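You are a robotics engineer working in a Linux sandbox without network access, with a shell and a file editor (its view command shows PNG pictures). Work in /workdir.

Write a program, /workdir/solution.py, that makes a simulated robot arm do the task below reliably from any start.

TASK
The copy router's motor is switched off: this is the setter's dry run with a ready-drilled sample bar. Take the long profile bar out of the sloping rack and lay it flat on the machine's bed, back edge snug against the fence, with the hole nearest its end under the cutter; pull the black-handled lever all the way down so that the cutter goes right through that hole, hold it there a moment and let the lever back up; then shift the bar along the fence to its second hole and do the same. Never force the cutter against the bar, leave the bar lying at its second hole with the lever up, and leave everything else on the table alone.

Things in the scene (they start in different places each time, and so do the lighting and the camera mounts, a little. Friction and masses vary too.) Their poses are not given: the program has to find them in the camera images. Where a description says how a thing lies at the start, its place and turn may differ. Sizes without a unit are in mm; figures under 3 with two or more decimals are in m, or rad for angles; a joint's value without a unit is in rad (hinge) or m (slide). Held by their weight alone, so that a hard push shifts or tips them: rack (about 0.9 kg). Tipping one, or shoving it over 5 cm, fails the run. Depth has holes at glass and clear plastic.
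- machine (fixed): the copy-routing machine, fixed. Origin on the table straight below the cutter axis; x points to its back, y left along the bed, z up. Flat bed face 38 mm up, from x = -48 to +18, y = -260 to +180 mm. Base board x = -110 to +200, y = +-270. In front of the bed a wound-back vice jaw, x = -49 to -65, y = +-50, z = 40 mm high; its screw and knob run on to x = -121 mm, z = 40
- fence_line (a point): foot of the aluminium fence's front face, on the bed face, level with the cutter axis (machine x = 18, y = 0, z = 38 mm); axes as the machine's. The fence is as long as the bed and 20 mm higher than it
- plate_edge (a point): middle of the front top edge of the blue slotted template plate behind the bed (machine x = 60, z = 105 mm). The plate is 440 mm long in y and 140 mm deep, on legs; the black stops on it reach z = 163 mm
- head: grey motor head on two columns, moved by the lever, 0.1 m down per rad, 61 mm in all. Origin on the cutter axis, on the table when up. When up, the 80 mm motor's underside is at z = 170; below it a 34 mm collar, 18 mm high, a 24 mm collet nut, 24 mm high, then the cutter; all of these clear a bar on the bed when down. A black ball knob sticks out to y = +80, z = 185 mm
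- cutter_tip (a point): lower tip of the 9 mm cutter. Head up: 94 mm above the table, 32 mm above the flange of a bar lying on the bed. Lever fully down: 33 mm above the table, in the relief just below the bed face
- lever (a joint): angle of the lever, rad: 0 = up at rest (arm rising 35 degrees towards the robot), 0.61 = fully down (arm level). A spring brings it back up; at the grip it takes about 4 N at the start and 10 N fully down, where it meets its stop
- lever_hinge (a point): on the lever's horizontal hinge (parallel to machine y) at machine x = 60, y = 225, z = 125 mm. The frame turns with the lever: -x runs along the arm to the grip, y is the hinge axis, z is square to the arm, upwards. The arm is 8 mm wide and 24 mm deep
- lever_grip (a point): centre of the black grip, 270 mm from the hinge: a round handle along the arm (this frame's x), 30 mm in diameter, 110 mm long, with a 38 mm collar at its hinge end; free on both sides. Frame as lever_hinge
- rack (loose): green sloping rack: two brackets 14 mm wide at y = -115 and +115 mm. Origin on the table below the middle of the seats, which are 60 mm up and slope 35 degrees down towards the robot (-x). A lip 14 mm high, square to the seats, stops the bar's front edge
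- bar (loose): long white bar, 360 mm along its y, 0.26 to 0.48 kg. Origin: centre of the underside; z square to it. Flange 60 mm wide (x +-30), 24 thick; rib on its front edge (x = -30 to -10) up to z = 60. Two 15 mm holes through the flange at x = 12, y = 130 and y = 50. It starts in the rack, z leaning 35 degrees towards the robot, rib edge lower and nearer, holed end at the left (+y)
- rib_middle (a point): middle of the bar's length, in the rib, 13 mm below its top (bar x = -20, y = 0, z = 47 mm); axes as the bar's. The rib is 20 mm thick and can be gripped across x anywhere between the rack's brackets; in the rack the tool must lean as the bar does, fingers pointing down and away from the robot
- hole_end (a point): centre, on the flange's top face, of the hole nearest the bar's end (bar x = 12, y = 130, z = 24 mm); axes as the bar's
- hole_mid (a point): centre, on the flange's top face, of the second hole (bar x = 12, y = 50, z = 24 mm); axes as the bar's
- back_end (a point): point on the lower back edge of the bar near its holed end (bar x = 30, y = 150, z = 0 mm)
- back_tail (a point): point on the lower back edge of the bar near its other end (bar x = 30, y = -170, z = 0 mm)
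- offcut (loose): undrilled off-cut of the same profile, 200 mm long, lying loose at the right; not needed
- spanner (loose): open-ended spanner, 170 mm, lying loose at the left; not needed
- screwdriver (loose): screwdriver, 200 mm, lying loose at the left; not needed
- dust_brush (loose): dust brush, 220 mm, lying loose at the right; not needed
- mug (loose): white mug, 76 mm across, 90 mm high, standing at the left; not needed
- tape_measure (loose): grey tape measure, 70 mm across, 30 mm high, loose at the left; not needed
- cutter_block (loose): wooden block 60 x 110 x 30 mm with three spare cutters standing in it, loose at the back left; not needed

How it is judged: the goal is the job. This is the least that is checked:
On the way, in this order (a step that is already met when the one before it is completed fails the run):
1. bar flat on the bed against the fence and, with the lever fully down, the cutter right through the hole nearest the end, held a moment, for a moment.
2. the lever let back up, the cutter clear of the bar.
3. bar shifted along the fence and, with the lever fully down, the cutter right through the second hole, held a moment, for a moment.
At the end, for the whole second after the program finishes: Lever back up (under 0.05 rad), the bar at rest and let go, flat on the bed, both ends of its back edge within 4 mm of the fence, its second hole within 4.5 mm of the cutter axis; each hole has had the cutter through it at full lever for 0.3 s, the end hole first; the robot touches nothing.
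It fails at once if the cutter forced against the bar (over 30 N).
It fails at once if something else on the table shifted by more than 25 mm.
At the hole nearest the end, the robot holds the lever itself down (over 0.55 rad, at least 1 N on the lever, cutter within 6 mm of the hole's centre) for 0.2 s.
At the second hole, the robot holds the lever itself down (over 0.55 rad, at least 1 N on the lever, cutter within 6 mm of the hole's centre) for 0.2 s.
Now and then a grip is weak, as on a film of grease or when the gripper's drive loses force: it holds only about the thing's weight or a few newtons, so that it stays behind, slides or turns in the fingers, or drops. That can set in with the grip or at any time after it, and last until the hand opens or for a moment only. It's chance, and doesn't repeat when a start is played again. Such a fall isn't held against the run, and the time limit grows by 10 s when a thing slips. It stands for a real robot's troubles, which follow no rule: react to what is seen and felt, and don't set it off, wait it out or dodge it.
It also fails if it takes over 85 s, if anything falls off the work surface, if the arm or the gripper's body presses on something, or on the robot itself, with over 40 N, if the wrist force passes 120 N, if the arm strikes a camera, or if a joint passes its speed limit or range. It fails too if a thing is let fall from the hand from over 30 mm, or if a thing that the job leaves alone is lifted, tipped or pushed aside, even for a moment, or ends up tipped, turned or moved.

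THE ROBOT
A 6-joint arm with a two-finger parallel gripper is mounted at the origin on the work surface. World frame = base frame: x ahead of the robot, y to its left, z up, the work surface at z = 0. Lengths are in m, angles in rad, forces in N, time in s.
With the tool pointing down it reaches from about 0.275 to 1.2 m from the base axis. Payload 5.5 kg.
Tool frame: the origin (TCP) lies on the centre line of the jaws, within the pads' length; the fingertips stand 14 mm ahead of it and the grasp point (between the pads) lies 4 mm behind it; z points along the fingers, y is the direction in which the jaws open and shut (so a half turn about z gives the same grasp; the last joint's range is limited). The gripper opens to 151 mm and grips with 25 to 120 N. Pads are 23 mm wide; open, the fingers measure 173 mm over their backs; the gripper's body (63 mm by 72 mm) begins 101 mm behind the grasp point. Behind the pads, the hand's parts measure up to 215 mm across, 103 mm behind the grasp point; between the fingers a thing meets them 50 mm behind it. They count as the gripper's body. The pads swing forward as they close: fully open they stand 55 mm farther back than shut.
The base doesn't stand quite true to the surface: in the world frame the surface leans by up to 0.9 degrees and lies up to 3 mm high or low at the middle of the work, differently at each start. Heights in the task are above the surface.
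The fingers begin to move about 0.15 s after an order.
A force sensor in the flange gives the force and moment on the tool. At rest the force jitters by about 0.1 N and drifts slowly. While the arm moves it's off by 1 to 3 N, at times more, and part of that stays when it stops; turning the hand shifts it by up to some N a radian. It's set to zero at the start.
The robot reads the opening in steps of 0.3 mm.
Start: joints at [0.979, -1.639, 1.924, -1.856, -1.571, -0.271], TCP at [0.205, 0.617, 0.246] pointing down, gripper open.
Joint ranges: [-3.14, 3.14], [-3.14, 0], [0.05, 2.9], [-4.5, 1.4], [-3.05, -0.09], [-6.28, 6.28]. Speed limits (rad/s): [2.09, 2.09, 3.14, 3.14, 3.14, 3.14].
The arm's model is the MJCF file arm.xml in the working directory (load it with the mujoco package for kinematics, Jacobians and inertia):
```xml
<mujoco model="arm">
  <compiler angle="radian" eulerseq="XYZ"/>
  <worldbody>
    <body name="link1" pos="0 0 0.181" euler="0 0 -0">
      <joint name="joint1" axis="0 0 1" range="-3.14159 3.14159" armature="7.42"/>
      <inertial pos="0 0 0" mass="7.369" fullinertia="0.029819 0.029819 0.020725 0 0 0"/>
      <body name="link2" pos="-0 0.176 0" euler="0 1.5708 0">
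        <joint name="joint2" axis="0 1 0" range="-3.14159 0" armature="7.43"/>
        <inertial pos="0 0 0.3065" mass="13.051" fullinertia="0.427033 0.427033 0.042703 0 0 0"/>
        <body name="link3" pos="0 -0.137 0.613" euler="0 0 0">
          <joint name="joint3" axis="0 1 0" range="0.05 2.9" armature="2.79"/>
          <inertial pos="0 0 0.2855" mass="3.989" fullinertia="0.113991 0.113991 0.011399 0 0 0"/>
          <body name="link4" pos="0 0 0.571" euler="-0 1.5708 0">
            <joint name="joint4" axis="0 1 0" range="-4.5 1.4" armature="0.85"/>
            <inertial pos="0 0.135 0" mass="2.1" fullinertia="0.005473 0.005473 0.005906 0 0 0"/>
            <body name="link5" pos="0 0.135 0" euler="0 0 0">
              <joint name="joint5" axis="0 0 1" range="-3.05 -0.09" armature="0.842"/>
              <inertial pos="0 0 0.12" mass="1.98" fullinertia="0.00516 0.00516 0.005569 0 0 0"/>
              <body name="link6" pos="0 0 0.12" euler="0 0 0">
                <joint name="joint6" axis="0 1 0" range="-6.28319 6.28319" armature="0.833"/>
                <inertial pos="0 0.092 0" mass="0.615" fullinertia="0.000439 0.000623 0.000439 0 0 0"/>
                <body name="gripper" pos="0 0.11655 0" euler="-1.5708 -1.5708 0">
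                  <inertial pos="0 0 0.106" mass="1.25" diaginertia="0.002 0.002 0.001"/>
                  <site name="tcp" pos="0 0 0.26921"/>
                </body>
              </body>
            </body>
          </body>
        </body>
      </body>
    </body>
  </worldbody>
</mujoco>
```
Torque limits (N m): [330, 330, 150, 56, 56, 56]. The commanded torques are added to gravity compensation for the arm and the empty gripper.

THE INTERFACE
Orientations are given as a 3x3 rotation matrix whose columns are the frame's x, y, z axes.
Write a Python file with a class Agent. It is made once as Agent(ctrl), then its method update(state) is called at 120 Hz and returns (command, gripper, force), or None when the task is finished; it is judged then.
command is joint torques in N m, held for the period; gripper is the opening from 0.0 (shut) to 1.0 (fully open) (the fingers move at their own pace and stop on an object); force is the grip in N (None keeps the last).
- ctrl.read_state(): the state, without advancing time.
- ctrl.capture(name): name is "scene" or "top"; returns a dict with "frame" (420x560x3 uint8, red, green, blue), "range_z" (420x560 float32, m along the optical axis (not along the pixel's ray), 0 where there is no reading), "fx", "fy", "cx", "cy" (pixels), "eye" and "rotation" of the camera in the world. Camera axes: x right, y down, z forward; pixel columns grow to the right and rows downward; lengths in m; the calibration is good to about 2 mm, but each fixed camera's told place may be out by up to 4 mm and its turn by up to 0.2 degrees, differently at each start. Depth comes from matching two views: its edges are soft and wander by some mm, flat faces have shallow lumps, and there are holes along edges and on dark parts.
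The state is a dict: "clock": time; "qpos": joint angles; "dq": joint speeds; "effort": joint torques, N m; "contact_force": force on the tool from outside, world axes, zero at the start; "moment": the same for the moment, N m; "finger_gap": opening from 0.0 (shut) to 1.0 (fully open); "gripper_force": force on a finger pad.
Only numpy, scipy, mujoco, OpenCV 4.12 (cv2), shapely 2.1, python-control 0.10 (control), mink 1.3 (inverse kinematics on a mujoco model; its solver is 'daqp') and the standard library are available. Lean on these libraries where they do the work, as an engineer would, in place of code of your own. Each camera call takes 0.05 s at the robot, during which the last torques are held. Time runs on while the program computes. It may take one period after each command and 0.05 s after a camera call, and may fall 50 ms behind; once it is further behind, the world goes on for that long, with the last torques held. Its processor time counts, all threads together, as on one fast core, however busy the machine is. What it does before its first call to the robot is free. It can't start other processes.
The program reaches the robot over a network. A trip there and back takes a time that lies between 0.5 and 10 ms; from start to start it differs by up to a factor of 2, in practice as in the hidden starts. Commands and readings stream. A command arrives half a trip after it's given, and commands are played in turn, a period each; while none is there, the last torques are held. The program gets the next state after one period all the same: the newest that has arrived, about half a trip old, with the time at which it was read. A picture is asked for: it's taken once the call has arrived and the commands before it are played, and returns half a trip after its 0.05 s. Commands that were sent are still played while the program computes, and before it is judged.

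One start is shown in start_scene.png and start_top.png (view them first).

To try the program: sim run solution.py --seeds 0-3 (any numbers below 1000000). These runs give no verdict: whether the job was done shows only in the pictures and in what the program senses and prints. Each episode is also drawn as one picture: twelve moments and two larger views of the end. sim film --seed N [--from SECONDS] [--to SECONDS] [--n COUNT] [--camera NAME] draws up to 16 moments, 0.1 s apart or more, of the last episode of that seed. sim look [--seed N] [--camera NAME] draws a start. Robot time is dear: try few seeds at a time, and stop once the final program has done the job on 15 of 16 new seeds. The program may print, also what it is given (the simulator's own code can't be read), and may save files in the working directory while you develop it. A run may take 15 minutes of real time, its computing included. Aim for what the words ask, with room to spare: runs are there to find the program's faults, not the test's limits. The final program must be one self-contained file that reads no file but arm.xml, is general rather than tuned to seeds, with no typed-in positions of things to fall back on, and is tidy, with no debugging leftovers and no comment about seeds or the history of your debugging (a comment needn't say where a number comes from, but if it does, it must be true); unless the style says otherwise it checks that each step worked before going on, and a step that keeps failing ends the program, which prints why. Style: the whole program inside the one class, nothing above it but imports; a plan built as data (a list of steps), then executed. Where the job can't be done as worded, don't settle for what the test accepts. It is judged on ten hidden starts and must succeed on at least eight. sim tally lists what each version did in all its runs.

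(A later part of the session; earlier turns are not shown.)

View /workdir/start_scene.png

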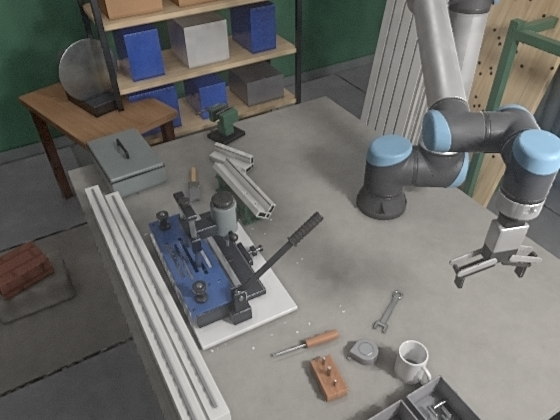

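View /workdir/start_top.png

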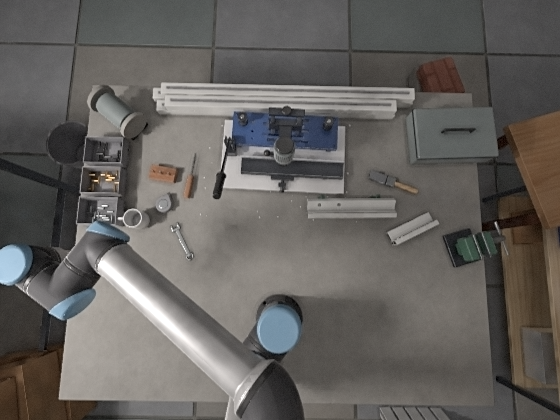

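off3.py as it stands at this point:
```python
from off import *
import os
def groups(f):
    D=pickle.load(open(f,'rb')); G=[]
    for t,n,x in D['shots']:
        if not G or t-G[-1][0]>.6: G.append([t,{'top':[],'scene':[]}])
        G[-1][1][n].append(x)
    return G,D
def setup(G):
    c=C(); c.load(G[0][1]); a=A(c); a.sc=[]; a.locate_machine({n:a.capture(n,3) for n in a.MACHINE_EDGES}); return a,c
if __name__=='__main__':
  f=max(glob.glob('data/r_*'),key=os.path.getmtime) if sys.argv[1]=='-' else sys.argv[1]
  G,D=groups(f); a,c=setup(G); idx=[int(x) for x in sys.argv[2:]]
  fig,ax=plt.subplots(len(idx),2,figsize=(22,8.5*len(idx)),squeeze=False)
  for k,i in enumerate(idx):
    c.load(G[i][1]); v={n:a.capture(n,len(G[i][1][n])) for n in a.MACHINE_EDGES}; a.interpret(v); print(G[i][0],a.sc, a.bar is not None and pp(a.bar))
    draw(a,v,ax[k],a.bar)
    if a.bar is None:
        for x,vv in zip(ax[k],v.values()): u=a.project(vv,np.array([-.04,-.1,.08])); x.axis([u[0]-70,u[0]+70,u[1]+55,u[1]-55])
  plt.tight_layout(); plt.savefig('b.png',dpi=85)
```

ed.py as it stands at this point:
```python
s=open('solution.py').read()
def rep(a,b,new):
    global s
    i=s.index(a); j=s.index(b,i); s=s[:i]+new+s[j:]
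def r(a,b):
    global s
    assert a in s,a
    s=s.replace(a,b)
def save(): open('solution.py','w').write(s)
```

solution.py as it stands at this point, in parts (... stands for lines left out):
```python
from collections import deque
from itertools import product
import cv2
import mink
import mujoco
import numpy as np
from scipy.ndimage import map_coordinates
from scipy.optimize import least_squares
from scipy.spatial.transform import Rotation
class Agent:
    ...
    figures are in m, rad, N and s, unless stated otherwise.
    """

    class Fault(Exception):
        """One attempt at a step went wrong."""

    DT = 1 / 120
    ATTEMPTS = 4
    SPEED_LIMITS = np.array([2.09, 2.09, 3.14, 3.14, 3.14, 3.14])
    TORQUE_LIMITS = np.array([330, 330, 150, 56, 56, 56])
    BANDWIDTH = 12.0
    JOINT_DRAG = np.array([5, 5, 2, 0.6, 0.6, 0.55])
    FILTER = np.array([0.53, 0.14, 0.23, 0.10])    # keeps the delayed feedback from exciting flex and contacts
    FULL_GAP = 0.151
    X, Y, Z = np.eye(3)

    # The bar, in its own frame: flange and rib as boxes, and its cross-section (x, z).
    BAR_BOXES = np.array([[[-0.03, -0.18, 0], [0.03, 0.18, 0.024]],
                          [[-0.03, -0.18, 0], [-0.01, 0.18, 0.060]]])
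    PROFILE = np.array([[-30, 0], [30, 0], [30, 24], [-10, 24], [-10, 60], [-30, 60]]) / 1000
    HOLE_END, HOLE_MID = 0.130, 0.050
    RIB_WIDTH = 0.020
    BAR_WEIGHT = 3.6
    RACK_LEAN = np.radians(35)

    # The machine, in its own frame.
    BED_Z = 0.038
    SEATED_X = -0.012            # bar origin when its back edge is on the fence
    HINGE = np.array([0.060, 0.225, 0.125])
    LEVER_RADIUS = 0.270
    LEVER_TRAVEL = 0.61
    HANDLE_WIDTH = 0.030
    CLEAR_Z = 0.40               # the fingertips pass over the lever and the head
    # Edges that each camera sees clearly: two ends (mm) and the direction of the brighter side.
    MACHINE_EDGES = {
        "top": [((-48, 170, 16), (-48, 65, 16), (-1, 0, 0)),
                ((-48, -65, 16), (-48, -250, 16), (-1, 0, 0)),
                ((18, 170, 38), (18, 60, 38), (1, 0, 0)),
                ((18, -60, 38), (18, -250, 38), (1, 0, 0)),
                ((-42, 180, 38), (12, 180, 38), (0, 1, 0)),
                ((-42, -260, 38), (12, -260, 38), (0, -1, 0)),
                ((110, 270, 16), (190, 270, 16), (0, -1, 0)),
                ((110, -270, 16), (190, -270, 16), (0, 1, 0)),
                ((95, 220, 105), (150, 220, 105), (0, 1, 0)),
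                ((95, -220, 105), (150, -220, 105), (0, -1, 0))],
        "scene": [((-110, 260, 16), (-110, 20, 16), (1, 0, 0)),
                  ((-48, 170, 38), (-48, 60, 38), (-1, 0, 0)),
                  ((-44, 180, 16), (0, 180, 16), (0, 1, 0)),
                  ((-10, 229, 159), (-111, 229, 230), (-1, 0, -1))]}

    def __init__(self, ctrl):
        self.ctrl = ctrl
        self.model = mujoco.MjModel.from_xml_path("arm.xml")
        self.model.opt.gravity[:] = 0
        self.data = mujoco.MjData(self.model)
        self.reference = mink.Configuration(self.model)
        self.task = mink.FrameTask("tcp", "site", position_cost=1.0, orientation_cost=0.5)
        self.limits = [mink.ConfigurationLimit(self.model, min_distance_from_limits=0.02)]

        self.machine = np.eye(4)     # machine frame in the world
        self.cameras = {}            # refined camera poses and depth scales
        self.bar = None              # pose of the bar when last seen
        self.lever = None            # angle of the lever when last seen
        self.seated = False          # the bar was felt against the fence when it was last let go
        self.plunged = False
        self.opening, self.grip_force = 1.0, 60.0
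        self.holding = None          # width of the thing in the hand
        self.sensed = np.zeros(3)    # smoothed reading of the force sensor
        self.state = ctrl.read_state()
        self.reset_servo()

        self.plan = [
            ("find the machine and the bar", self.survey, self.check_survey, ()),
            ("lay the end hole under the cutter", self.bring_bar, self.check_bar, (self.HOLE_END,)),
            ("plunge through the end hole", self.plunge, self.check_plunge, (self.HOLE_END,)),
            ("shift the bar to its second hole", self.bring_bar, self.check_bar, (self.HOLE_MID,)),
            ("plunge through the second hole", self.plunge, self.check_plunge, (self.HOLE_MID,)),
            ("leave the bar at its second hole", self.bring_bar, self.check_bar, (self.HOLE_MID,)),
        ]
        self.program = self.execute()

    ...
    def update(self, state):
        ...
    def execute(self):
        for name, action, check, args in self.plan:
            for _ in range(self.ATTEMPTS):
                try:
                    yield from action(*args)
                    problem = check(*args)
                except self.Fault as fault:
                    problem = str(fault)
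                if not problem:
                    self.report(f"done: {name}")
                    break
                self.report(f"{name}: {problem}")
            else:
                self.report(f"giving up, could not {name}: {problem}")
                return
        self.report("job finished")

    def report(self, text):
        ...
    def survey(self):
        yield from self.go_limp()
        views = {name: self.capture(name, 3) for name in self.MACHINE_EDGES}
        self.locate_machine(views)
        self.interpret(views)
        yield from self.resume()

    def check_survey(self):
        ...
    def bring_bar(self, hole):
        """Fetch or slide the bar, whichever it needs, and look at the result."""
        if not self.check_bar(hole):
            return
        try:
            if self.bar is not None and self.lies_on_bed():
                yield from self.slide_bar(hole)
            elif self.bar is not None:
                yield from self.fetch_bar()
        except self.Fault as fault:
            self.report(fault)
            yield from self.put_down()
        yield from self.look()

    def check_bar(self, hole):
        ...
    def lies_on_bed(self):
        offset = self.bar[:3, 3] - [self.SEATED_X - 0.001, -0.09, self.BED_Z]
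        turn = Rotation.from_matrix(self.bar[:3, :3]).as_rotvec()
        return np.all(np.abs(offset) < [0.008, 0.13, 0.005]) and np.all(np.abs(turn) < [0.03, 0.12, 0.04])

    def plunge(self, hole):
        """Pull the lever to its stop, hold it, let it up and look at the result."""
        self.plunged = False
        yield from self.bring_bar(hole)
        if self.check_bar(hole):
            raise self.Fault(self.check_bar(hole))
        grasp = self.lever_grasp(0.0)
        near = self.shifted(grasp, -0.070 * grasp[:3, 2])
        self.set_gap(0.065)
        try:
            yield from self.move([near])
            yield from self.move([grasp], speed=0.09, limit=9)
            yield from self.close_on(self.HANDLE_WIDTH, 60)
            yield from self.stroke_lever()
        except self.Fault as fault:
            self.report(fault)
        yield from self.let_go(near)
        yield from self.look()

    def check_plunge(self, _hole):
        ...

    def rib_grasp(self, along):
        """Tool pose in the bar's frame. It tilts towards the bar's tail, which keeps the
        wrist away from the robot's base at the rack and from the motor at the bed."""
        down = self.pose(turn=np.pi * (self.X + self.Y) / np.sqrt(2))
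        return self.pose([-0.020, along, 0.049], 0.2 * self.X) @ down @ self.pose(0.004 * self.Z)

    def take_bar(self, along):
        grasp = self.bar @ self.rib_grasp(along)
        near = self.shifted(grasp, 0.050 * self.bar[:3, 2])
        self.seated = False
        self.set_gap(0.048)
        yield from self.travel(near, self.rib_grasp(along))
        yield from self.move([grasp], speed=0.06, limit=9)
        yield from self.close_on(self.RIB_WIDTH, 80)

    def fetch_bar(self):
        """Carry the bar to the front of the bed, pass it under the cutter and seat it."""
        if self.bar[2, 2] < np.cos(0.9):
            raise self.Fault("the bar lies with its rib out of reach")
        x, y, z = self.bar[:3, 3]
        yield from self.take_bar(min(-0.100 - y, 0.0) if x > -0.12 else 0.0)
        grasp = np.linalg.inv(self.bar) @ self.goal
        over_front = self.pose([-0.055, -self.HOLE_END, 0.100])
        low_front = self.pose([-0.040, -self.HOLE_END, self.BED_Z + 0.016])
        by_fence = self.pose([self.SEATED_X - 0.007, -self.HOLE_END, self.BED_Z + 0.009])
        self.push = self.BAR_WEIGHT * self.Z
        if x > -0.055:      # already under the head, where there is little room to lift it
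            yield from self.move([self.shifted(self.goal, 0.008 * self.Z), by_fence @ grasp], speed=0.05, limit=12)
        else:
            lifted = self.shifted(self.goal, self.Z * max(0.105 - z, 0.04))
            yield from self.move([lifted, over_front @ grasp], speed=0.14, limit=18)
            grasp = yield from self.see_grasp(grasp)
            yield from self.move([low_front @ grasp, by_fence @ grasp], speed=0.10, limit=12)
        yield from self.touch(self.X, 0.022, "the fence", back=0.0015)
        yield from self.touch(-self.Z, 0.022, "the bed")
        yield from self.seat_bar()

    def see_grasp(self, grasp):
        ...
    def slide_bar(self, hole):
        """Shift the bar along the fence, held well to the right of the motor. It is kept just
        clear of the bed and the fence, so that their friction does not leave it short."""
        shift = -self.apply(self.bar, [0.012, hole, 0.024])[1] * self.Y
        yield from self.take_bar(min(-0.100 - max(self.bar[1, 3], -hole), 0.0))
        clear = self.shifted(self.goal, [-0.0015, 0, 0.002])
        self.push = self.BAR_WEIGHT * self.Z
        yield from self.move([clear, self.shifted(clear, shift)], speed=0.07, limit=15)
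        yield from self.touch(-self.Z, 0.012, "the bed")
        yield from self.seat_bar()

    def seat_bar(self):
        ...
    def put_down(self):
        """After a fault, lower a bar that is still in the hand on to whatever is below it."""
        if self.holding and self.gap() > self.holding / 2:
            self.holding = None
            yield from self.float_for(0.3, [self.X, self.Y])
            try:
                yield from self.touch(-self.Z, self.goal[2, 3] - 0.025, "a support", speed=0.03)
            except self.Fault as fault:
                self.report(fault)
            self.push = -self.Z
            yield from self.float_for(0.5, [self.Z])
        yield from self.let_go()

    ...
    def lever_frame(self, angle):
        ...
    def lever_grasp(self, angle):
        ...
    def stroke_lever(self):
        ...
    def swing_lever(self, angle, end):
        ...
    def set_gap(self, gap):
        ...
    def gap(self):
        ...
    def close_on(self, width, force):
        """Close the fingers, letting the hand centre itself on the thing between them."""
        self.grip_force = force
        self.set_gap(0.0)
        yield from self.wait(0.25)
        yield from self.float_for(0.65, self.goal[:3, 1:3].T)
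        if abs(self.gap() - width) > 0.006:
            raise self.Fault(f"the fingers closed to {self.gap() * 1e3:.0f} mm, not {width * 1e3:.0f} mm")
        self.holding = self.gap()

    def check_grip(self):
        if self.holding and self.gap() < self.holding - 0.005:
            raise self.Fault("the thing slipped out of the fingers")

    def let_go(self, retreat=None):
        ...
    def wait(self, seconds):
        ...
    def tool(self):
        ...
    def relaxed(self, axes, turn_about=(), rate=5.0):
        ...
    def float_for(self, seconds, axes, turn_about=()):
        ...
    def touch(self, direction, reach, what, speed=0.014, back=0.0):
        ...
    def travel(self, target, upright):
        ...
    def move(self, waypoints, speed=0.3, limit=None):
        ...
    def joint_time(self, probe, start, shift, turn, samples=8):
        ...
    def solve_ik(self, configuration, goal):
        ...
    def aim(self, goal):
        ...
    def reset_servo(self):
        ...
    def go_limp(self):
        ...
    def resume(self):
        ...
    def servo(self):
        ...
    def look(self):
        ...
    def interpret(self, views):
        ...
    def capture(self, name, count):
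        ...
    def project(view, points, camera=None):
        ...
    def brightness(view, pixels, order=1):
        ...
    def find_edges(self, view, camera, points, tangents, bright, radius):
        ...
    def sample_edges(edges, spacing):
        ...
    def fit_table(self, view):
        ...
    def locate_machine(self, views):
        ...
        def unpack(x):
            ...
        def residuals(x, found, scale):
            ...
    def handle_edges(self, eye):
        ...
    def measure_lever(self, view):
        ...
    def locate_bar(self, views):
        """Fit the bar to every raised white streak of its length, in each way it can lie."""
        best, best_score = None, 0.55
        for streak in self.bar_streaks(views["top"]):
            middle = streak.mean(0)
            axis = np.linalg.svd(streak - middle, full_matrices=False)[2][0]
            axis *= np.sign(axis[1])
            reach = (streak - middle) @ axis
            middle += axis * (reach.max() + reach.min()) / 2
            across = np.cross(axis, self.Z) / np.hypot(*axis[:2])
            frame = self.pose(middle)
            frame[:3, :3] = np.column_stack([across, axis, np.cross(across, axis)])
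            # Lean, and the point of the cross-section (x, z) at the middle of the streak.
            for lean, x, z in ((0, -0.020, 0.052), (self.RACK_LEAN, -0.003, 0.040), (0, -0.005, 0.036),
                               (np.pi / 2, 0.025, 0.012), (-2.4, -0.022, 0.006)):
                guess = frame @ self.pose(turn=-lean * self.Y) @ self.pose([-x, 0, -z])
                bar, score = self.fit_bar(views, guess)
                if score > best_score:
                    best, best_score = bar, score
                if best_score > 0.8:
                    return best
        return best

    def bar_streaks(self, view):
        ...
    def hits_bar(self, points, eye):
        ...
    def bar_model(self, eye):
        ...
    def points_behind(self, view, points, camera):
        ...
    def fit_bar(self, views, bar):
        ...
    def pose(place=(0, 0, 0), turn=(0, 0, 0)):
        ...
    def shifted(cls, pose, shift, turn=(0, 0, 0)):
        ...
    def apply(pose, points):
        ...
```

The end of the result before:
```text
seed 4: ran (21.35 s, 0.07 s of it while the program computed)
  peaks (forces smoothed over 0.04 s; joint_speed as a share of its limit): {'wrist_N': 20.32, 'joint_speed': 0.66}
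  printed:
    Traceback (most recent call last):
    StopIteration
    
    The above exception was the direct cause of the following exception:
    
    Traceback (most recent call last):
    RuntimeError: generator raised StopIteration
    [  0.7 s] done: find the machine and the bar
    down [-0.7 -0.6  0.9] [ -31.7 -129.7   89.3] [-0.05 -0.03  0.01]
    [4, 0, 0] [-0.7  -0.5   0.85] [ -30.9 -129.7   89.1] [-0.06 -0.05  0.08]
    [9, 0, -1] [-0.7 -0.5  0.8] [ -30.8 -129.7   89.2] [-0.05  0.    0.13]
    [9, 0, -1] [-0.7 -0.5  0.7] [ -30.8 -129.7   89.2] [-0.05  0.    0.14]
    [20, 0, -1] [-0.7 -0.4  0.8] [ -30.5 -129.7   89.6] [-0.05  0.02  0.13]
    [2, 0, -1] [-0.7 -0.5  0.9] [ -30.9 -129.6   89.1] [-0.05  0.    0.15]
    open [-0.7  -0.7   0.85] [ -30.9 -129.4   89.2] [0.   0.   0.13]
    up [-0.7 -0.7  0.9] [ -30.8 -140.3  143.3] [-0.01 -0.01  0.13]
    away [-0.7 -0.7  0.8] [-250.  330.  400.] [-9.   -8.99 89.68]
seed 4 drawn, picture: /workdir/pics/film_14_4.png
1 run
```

```bash
cd /workdir; cat > off5.py <<'E'
from off3 import *
fs=[f for f in sorted(glob.glob('data/r_*')) if '22591' not in f]
fig,ax=plt.subplots(len(fs),2,figsize=(22,4.5*len(fs)))
for fi,f in enumerate(fs):
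  G,D=groups(f); a,c=setup(G); L=D['log']
  print([(L[i]['goal'][:3,3]*1e3).round(1) for i in range(len(L)-1) if ('seat_bar/float' in L[i]['nm'] or 'close_on/float' in L[i]['nm']) and L[i+1]['nm']!=L[i]['nm']])
  for k,n in enumerate(('top','scene')):
   x=ax[fi,k]; ys=np.arange(-.24,-.1,.002) if n=='top' else np.arange(.07,.12,.002)
   for g,lab in((G[0][1],'empty'),(G[-1][1],'bar')):
    if n=='top': ys=np.arange(-.21,-.1,.002)
    c.load(g); v=a.capture(n,2); gx,gy=np.meshgrid(np.arange(-.14,.1,.0005),ys); x.plot(gx[0]*1e3,a.brightness(v,a.project(v,np.dstack([gx,gy,gx*0+.062])),3).mean(0),label=lab)
   e=v['pose'][:3,3]*1e3
   for (X,Z),col in [(p,'b') for p in((-110,0),(-110,16),(-48,16),(-48,38),(18,38),(18,58),(60,105))]+[(p,'r') for p in((-42,38),(-42,98),(-22,98),(-22,62),(18,62))]:
    u=e[0]+(X-e[0])*(e[2]-62)/(e[2]-Z); x.axvline(u,c=col,lw=.7); x.text(u,60 if col=='b' else 120,f'{X},{Z}',rotation=90,c=col)
plt.tight_layout(); plt.savefig('b.png',dpi=88)
E
python off5.py
```

View /workdir/b.png

```text
[array([-258.3, -101.4,   82.3]), array([ -35.9, -129.3,   79.8]), array([-164.1,  227.5,  275.7]), array([ -37.8, -178.1,   84.8]), array([-36.1, -98.7,  85. ]), array([-164.1,  227.5,  275.7])]
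[array([-210.1, -164.3,   81.7]), array([ -37. , -129.3,   78.9]), array([-164. ,  221.6,  275.9]), array([ -38.7, -179. ,   81.7]), array([-37.7, -99.2,  81.5]), array([-164. ,  221.6,  275.8])]
[array([-216.1, -140.2,   84.9]), array([ -33.7, -129.3,   83.4]), array([-164.4,  224.7,  275.3]), array([ -35.7, -179.8,   82.5]), array([-33. , -99.2,  82.3]), array([-164.3,  224.7,  275.3])]
[array([-248.3, -204.7,   82.7]), array([ -34.9, -129.3,   83. ]), array([-164.2,  219.9,  275.5]), array([ -36.3, -180. ,   80.9]), array([-35.1, -99.4,  80.6]), array([-164.1,  219.9,  275.6])]
```

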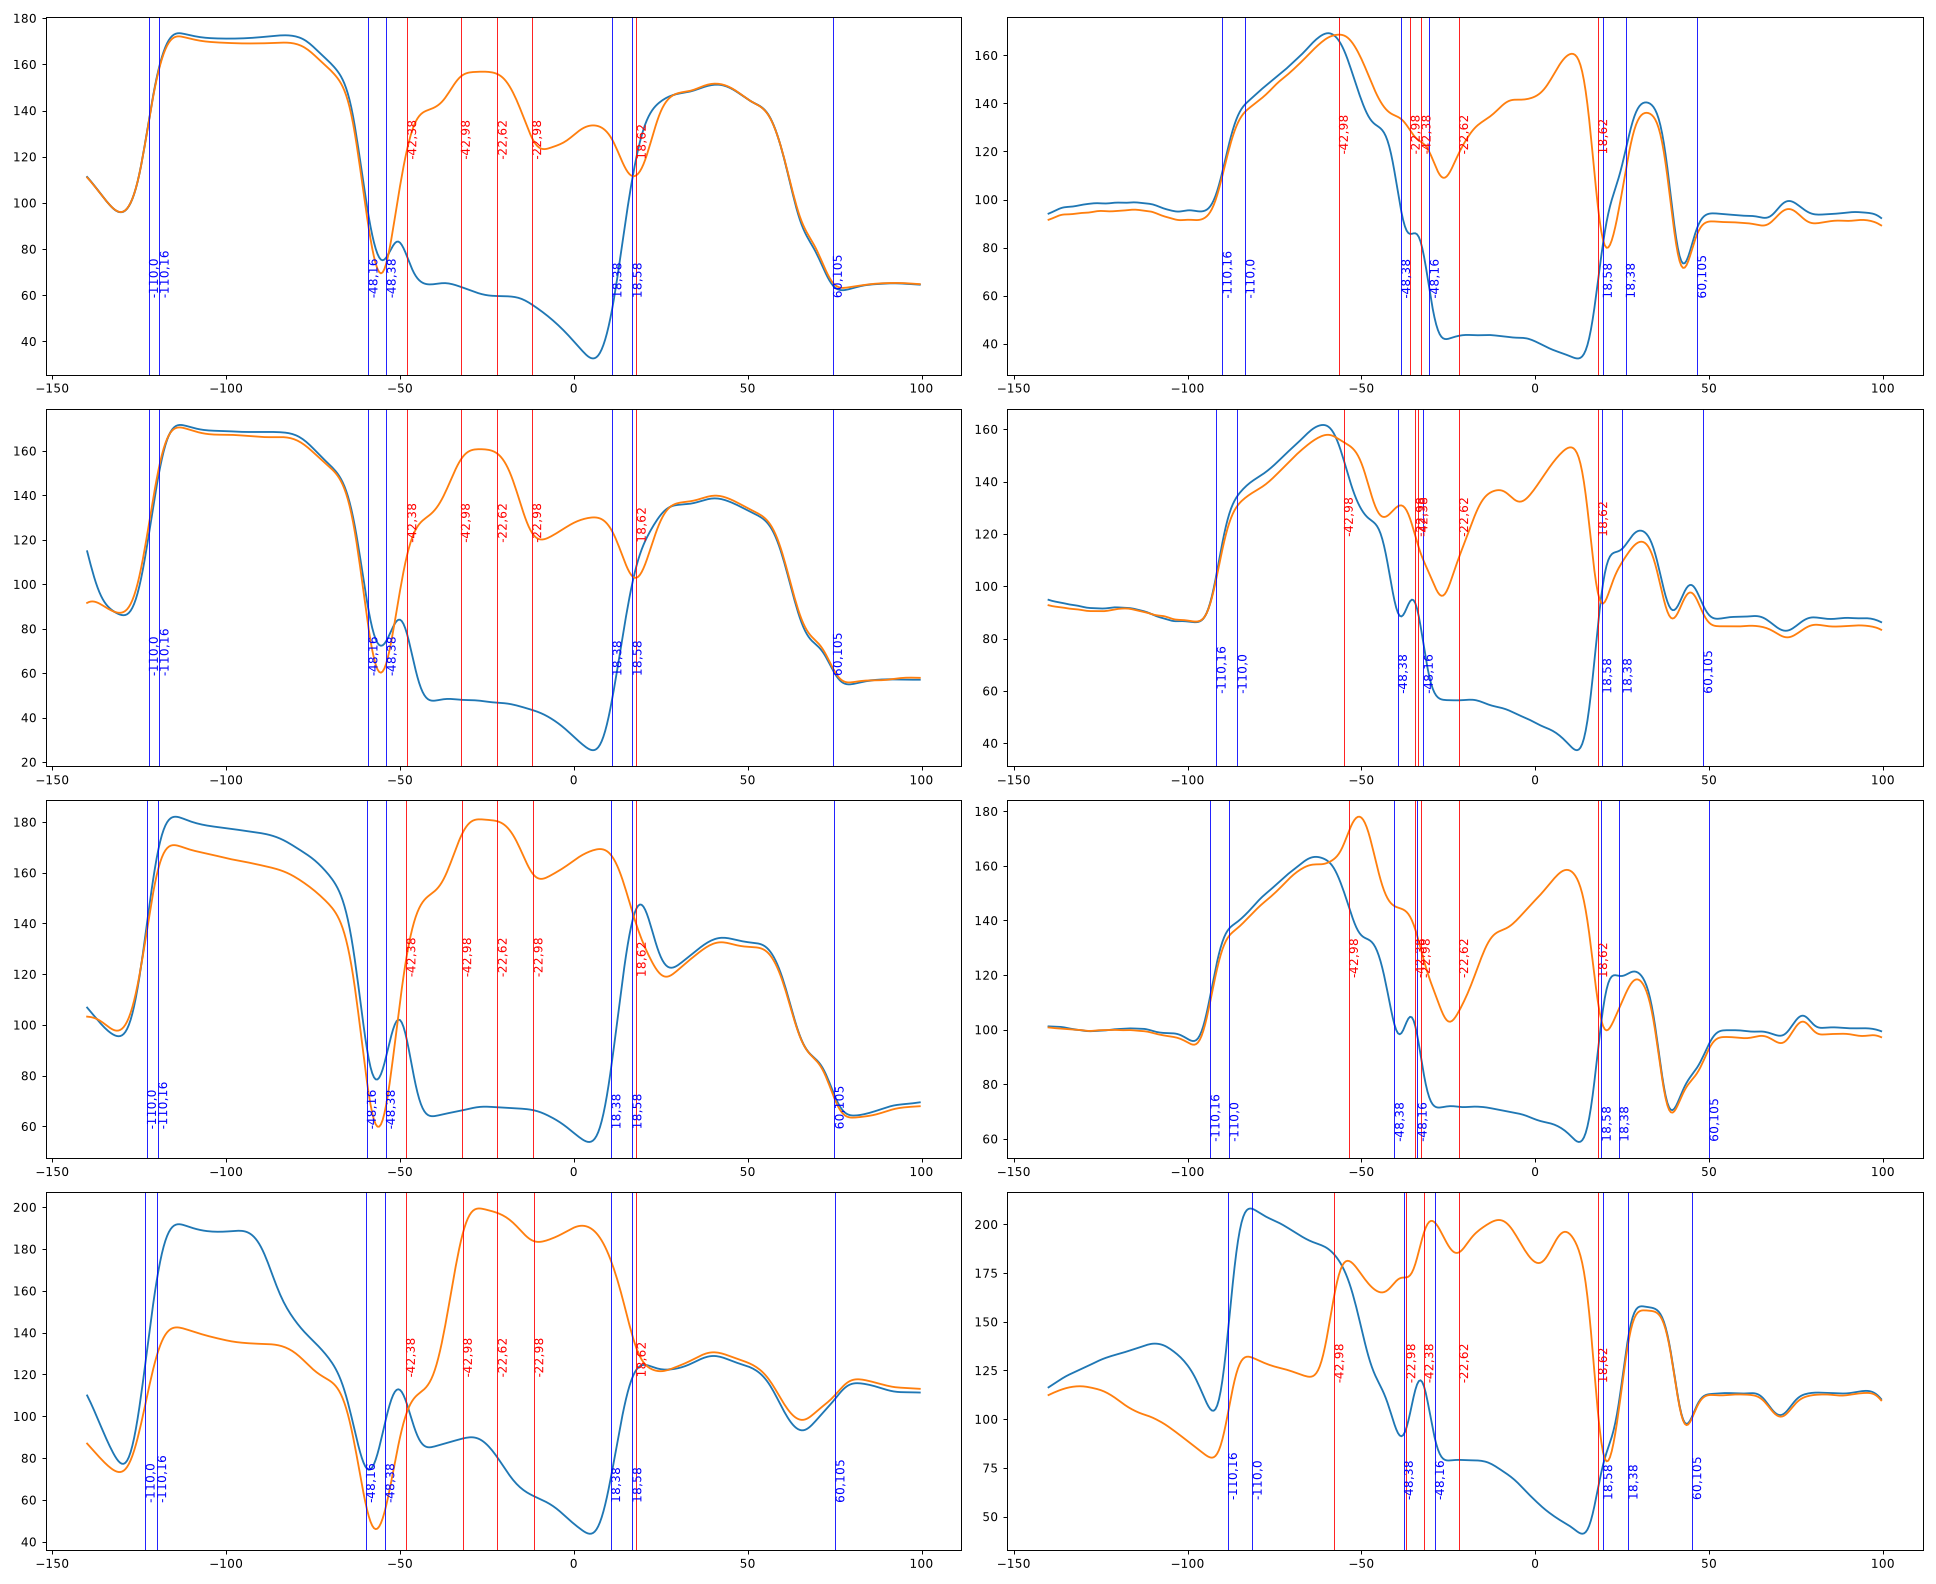

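```bash
cd /workdir; python - <<'E'
from ed import *
r("((18, 170, 38), (18, 60, 38), (1, 0, 0))","((18, 170, 54), (18, 60, 54), (1, 0, 0))")
r("((18, -60, 38), (18, -250, 38), (1, 0, 0))","((18, -60, 54), (18, -250, 54), (1, 0, 0))")
r("((-48, 170, 38), (-48, 60, 38), (-1, 0, 0))","((18, 130, 58), (18, 30, 58), (1, 0, 0))")
r("ATTEMPTS = 4","ATTEMPTS = 5")
r("    RIB_WIDTH = 0.020\n","    RIB_WIDTH, FLANGE_WIDTH = 0.020, 0.024\n")
r("""        self.lever = None """,     """        self.racked = None           # pose of the bar in its rack
        self.lever = None """)
r("""        self.interpret(views)
        yield from self.resume()
""","""        self.interpret(views)
        self.racked = self.bar
        yield from self.resume()
""")
rep('        """Fetch or slide the bar','        except self.Fault as fault:\n            self.report(fault)\n            yield from self.put_down','''        """Slide, fetch or right the bar, whichever it needs, and look at the result."""
        if not self.check_bar(hole):
            return
        try:
            if self.bar is None:
                pass
            elif self.lies_on_bed():
                yield from self.slide_bar(hole)
            elif self.bar[2, 2] > np.cos(0.9):
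                yield from self.fetch_bar()
            elif self.bar[2, 0] > np.cos(0.7):
                yield from self.rerack_bar()
            else:
                self.report("the bar lies with neither its rib nor its flange upwards")
''')
rep("    def take_bar","        over_front =",'''    def flange_grasp(self, along):
        """Tool pose in the bar's frame for taking the flange by its back edge."""
        return self.pose([0.018, along, 0.012], np.pi / 2 * self.Y) @ self.pose([0.020, 0, -0.049]) @ self.rib_grasp(0.0)

    def take_bar(self, along, by_flange=False):
        """Grip the bar at the given place along it. Returns the tool's pose in the bar's frame."""
        if by_flange:
            grasp, outward, width = self.flange_grasp(along), self.bar[:3, 0], self.FLANGE_WIDTH
        else:
            grasp, outward, width = self.rib_grasp(along), self.bar[:3, 2], self.RIB_WIDTH
        self.seated = False
        self.set_gap(width + 0.028)
        yield from self.travel(self.shifted(self.bar @ grasp, 0.050 * outward), self.rib_grasp(along))
        yield from self.move([self.bar @ grasp], speed=0.06, limit=9)
        yield from self.close_on(width, 80)
        self.push = self.BAR_WEIGHT * self.Z
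        return np.linalg.inv(self.bar) @ self.goal

    def balanced_place(self):
        """Where to grip along the bar: its middle, unless that is too near the motor."""
        x, y, _ = self.bar[:3, 3]
        return min(self.GRIP_Y - y, 0.0) if x > -0.13 else 0.0

    def rerack_bar(self):
        """Put a bar that has fallen on its front face back in the rack, rib upwards."""
        grasp = yield from self.take_bar(self.balanced_place(), by_flange=True)
        lifted = self.shifted(self.goal, self.Z * max(0.135 - self.bar[2, 3], 0.03))
        above, near = [self.racked @ self.pose(offset) @ grasp for offset in ([0.035, 0, 0.050], [0.007, 0, 0.010])]
        yield from self.move([lifted, above, near], speed=0.12, limit=18)
        yield from self.touch(-self.racked[:3, 2], 0.022, "the rack")
        yield from self.let_go()

    def fetch_bar(self):
        """Carry the bar to the front of the bed, pass it under the cutter and seat it."""
        x, _, z = self.bar[:3, 3]
        grasp = yield from self.take_bar(self.balanced_place())
''')
r("""        self.push = self.BAR_WEIGHT * self.Z
        if x >""","        if x >")
r("""        self.push = self.BAR_WEIGHT * self.Z
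        yield from self.move([clear""","        yield from self.move([clear")
r("min(-0.100 - max(self.bar[1, 3], -hole), 0.0)","min(self.GRIP_Y - max(self.bar[1, 3], -hole), 0.0)")
r("    HINGE =","    GRIP_Y = -0.100              # the hand on the bar stays this far to the right of the motor\n    HINGE =")
r("        if self.holding and self.gap() > self.holding / 2:\n            self.holding = None\n","        if self.holding:\n            self.holding = None\n")
r("""            raise self.Fault("the thing slipped""","""            self.holding = None
            raise self.Fault("the thing slipped""")
rep("        self.grip_force = force\n","        if abs(self.gap() - width)",'''        self.grip_force = force
        axes = self.goal[:3, 1:3].T
        for gap in np.arange(self.gap(), width - 0.004, -0.06 * self.DT):
            self.set_gap(gap)
            self.aim(self.relaxed(axes))
            yield
        self.set_gap(0.0)
        yield from self.float_for(0.55, axes)
''')
r("        self.set_gap(0.065)","        self.set_gap(self.HANDLE_WIDTH + 0.030)")
r("""                if best_score > 0.8:
                    return best
        return best
""","""                if best_score > 0.72:
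                    return self.fit_bar(views, best)[0]
        return None if best is None else self.fit_bar(views, best)[0]
""")
r("self.SEATED_X - 0.001, -0.09","self.SEATED_X, -0.09")
save()
E
python off.py; python off4.py | cut -c1-230
cat > hook3.py <<'E'

B2=Agent
class Agent(B2):
    t0=None; n=0
    def update(s,st):
        r=super().update(st)
        if r is None: return r
        nm=s.log[-1]['nm']; k=int(round(s.shots[0][2]['eye'][0]*1e5))
        where,delay,dur,gap=CASES[k]
        if s.t0 is None and where in nm: s.t0=st['clock']
        if s.t0 is not None and delay<st['clock']-s.t0<delay+dur: return r[0],gap/151,r[2]
        return r
E
(cat solution.py hook.py hook3.py; echo "CASES={22744:('fetch_bar/move',1.7,.5,24),23062:('swing_lever',1.0,.5,33),21775:('fetch_bar/move',1.0,.06,20.5)}") > dev.py; sim run dev.py --seeds 0-2
```

```text
[643.1 -90.4  -1.3] [-0.91  0.13  0.5 ] [np.float64(1.0037), np.float64(1.0025)] -0.005 [0.33, 0.91, 0.91] 0.06 0.04
   bar [-213.7 -102.3   58.7] [-36.7   -0.41   0.28]
[625.8 -26.5  -1.2] [-0.2   0.71 -2.92] [np.float64(1.0051), np.float64(0.9992)] -0.005 [0.38, 0.88, 0.88] 0.06 0.04
   bar [-165.7 -167.3   57.9] [-35.63  -0.28  -2.39]
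[645.4  61.7  -2.7] [ 0.09  0.68 -1.73] [np.float64(0.9967), np.float64(1.0063)] -0.005 [0.34, 0.89, 0.88] 0.05 0.04
   bar [-178.5 -256.1   57.7] [-37.98  -0.11  10.15]
[646.7  38.4  -1.5] [ 0.54 -0.16 -3.11] [np.float64(1.0007), np.float64(1.0045)] -0.005 [0.29, 0.94, 0.94] 0.05 0.04
   bar [-185.4 -236.4   58.1] [-35.57  -0.34   8.45]
[637.1   2.9   0.7] [ 0.11  0.55 -3.47] [np.float64(1.0068), np.float64(1.0033)] -0.005 [0.42, 0.91, 0.91] 0.06 0.04
   bar [-173.4 -137.3   58.8] [-34.63  -0.3    6.05]
[638.6  81.5  -2.4] [0.7  0.12 3.04] [np.float64(1.0027), np.float64(0.9977)] -0.005 [0.51, 0.84, 0.87] 0.06 0.04
   bar [-204.2 -210.3   58.4] [-35.56   0.12  -6.58]
data/r_0.21269.pkl 
  y -129.8 | [0.79, 0.79] | hole dx -1.5 dy 0.6 | frontbot -0.10 | back tail 0.10 | back 0.50 | L -0.55 | Lf -0.40 | R 0.00 | Rf -0.55 | ribfront -0.20 | ribfront t 0.65
  y -50.0 | [0.75, 0.75] | hole dx -1.3 dy 0.5 | frontbot -0.10 | back tail 0.70 | back 0.60 | L -0.30 | Lf -0.40 | R -0.15 | Rf -0.35 | ribfront -0.50 | ribfront t -0.30
data/r_0.21775.pkl [(np.float64(0.3), np.float64(0.43)), (np.float64(10.1), np.float64(0.07)), (np.float64(10.3), np.float64(0.07)), (np.float64(18.2), np.float64(0.47)), (np.float64(24.9), np.float64(0.07)), (np.float64(25.6), np
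  y -129.4 | [0.77, 0.8] | hole dx -1.7 dy 0.8 | frontbot -0.10 | back tail -0.20 | back 0.30 | L -0.30 | Lf -0.10 | R -0.05 | Rf -0.60 | ribfront 0.20 | ribfront t 0.10
  y -50.1 | [0.73, 0.74] | hole dx -2.6 dy 0.3 | frontbot -0.20 | back tail 0.40 | back 0.50 | L -0.30 | Lf -0.30 | R -0.35 | Rf -0.50 | ribfront 0.00 | ribfront t 1.10
data/r_0.22591.pkl 
seed 0: stopped at 0.00 s: the program stopped with an error, or used up its computing time (0.0 s)
  peaks (forces smoothed over 0.04 s; joint_speed as a share of its limit): {'wrist_N': 0.0, 'joint_speed': 0.0}
  printed:
    Traceback (most recent call last):
      File "/workdir/dev.py", line 863, in update
        nm=s.log[-1]['nm']; k=int(round(s.shots[0][2]['eye'][0]*1e5))
                                        ~~~~~~~^^^
    IndexError: list index out of range
seed 1: stopped at 0.00 s: the program stopped with an error, or used up its computing time (0.0 s)
  peaks (forces smoothed over 0.04 s; joint_speed as a share of its limit): {'wrist_N': 0.0, 'joint_speed': 0.0}
  printed:
    Traceback (most recent call last):
      File "/workdir/dev.py", line 863, in update
        nm=s.log[-1]['nm']; k=int(round(s.shots[0][2]['eye'][0]*1e5))
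                                        ~~~~~~~^^^
    IndexError: list index out of range
seed 2: stopped at 0.00 s: the program stopped with an error, or used up its computing time (0.0 s)
  peaks (forces smoothed over 0.04 s; joint_speed as a share of its limit): {'wrist_N': 0.0, 'joint_speed': 0.0}
  printed:
    Traceback (most recent call last):
      File "/workdir/dev.py", line 863, in update
        nm=s.log[-1]['nm']; k=int(round(s.shots[0][2]['eye'][0]*1e5))
                                        ~~~~~~~^^^
    IndexError: list index out of range
3 run
Traceback (most recent call last):
  File "/workdir/off4.py", line 12, in <module>
    c.load(g); v={n:a.capture(n,2) for n in a.MACHINE_EDGES}; a.sc=[]; a.interpret(v); k+=1
                    ~~~~~~~~~^^^^^
  File "/workdir/solution.py", line 580, in capture
    shots = [self.ctrl.capture(name) for _ in range(count)]
             ~~~~~~~~~~~~~~~~~^^^^^^
  File "/workdir/off.py", line 8, in capture
    def capture(s,n): s.i+=1; return s.d[n][s.i%len(s.d[n])]
                                            ~~~^~~~~~~~~~~~
ZeroDivisionError: integer modulo by zero
```

```bash
cd /workdir; sed -i 's/        if r is None: return r/        if r is None or not s.shots: return r/' hook3.py
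(cat solution.py hook.py hook3.py; echo "CASES={22744:('fetch_bar/move',1.7,.5,24),23062:('swing_lever',1.0,.5,33),21775:('fetch_bar/move',1.0,.06,20.5)}") > dev.py; sim run dev.py --seeds 0-2
```

```text
seed 0: stopped at 73.73 s: the program stopped with an error, or used up its computing time (73.73 s, 0.07 s of it while the program computed)
  peaks (forces smoothed over 0.04 s; joint_speed as a share of its limit): {'wrist_N': 19.69, 'joint_speed': 0.65}
  printed:
    Traceback (most recent call last):
      File "/workdir/dev.py", line 861, in update
        r=super().update(st)
      File "/workdir/dev.py", line 854, in update
        pickle.dump(dict(log=s.log,shots=s.shots,M=s.machine),open('data/r_%.5f.pkl'%s.shots[0][2]['eye'][0],'wb')); return None
        ~~~~~~~~~~~^^^^^^^^^^^^^^^^^^^^^^^^^^^^^^^^^^^^^^^^^^^^^^^^^^^^^^^^^^^^^^^^^^^^^^^^^^^^^^^^^^^^^^^^^^^^^^^^
    OSError: [Errno 27] File too large
       bar [-173.4 -137.1   59.3] [-34.8   -0.34   6.02] lever -0.005
    [  0.7 s] done: find the machine and the bar
    [ 10.2 s] the thing slipped out of the fingers
       bar [ -82.3 -134.3   59.8] [-91.12   5.42   6.7 ] lever -0.005
    [ 13.7 s] lay the end hole under the cutter: the bar is not flat on the bed
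       bar [-194.2 -139.8   59.1] [-34.83  -0.27   7.6 ] lever -0.01
    [ 23.4 s] lay the end hole under the cutter: the bar is not flat on the bed
       in hand 0.7480368360936608 0.005815718375340201 0 0
       bar [ -12.  -130.9   37.3] [-0.88 -0.45  0.14] lever -0.01
    [ 38.9 s] done: lay the end hole under the cutter
    [ 46.1 s] lever seen at [0.6, 0.6] rad, held with 14 N
       bar [ -12.1 -130.9   37.8] [-0.84 -0.43  0.16] lever -0.01
    [ 50.8 s] done: plunge through the end hole
       bar [-12.4 -50.6  38.6] [-0.01 -0.81 -0.2 ] lever -0.005
    [ 61.9 s] done: shift the bar to its second hole
    [ 69.1 s] lever seen at [0.6, 0.6] rad, held with 13 N
       bar [-12.4 -50.6  38.5] [-0.1  -0.82 -0.19] lever -0.01
    [ 73.7 s] done: plunge through the second hole
    [ 73.7 s] done: leave the bar at its second hole
    [ 73.7 s] job finished
seed 1: stopped at 23.04 s: the arm or the gripper's body pressed on something with over 40 N (gripper body on lever_c2) (23.04 s, 0.07 s of it while the program computed)
  peaks (forces smoothed over 0.04 s; joint_speed as a share of its limit): {'wrist_N': 9.44, 'joint_speed': 0.65}
  printed:
       bar [-204.2 -210.4   58.5] [-35.55   0.12  -6.59] lever -0.01
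    [  0.7 s] done: find the machine and the bar
       in hand 0.7014209536924894 0.001932121249276067 0 0
       bar [ -11.2 -129.9   37.4] [-0.28  0.08  0.18] lever -0.005
    [ 18.9 s] done: lay the end hole under the cutter
seed 2: ran (66.61 s, 0.41 s of it while the program computed)
  peaks (forces smoothed over 0.04 s; joint_speed as a share of its limit): {'wrist_N': 20.83, 'joint_speed': 0.66}
  printed:
       bar [-165.7 -167.3   57.7] [-35.69  -0.3   -2.41] lever -0.005
    [  0.7 s] done: find the machine and the bar
       in hand 0.6752018936229462 0.002935695142537234 0.024 -0.25
       bar [ -12.5 -129.4   37. ] [-0.03 -0.59  0.07] lever -0.005
    [ 19.3 s] done: lay the end hole under the cutter
    [ 26.5 s] lever seen at [0.595, 0.6] rad, held with 15 N
       bar [ -12.5 -129.4   37.3] [-0.18 -0.63  0.08] lever -0.005
    [ 31.1 s] done: plunge through the end hole
       bar [-12.7 -57.   37.3] [ 0.46 -0.36 -0.16] lever -0.005
    [ 43.0 s] shift the bar to its second hole: the hole is -6.9 mm off the cutter
       bar [-13.6 -50.4  39.3] [-0.34 -0.71 -0.33] lever -0.005
    [ 53.2 s] done: shift the bar to its second hole
    [ 60.3 s] lever seen at [0.595, 0.6] rad, held with 14 N
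       bar [-13.3 -50.5  38.6] [-0.5  -0.85 -0.34] lever -0.005
    [ 65.0 s] done: plunge through the second hole
    [ 65.0 s] done: leave the bar at its second hole
    [ 65.0 s] job finished
seed 0 drawn, picture: /workdir/pics/film_20_0.png
seed 1 drawn, picture: /workdir/pics/film_20_1.png
seed 2 drawn, picture: /workdir/pics/film_20_2.png
3 run
```

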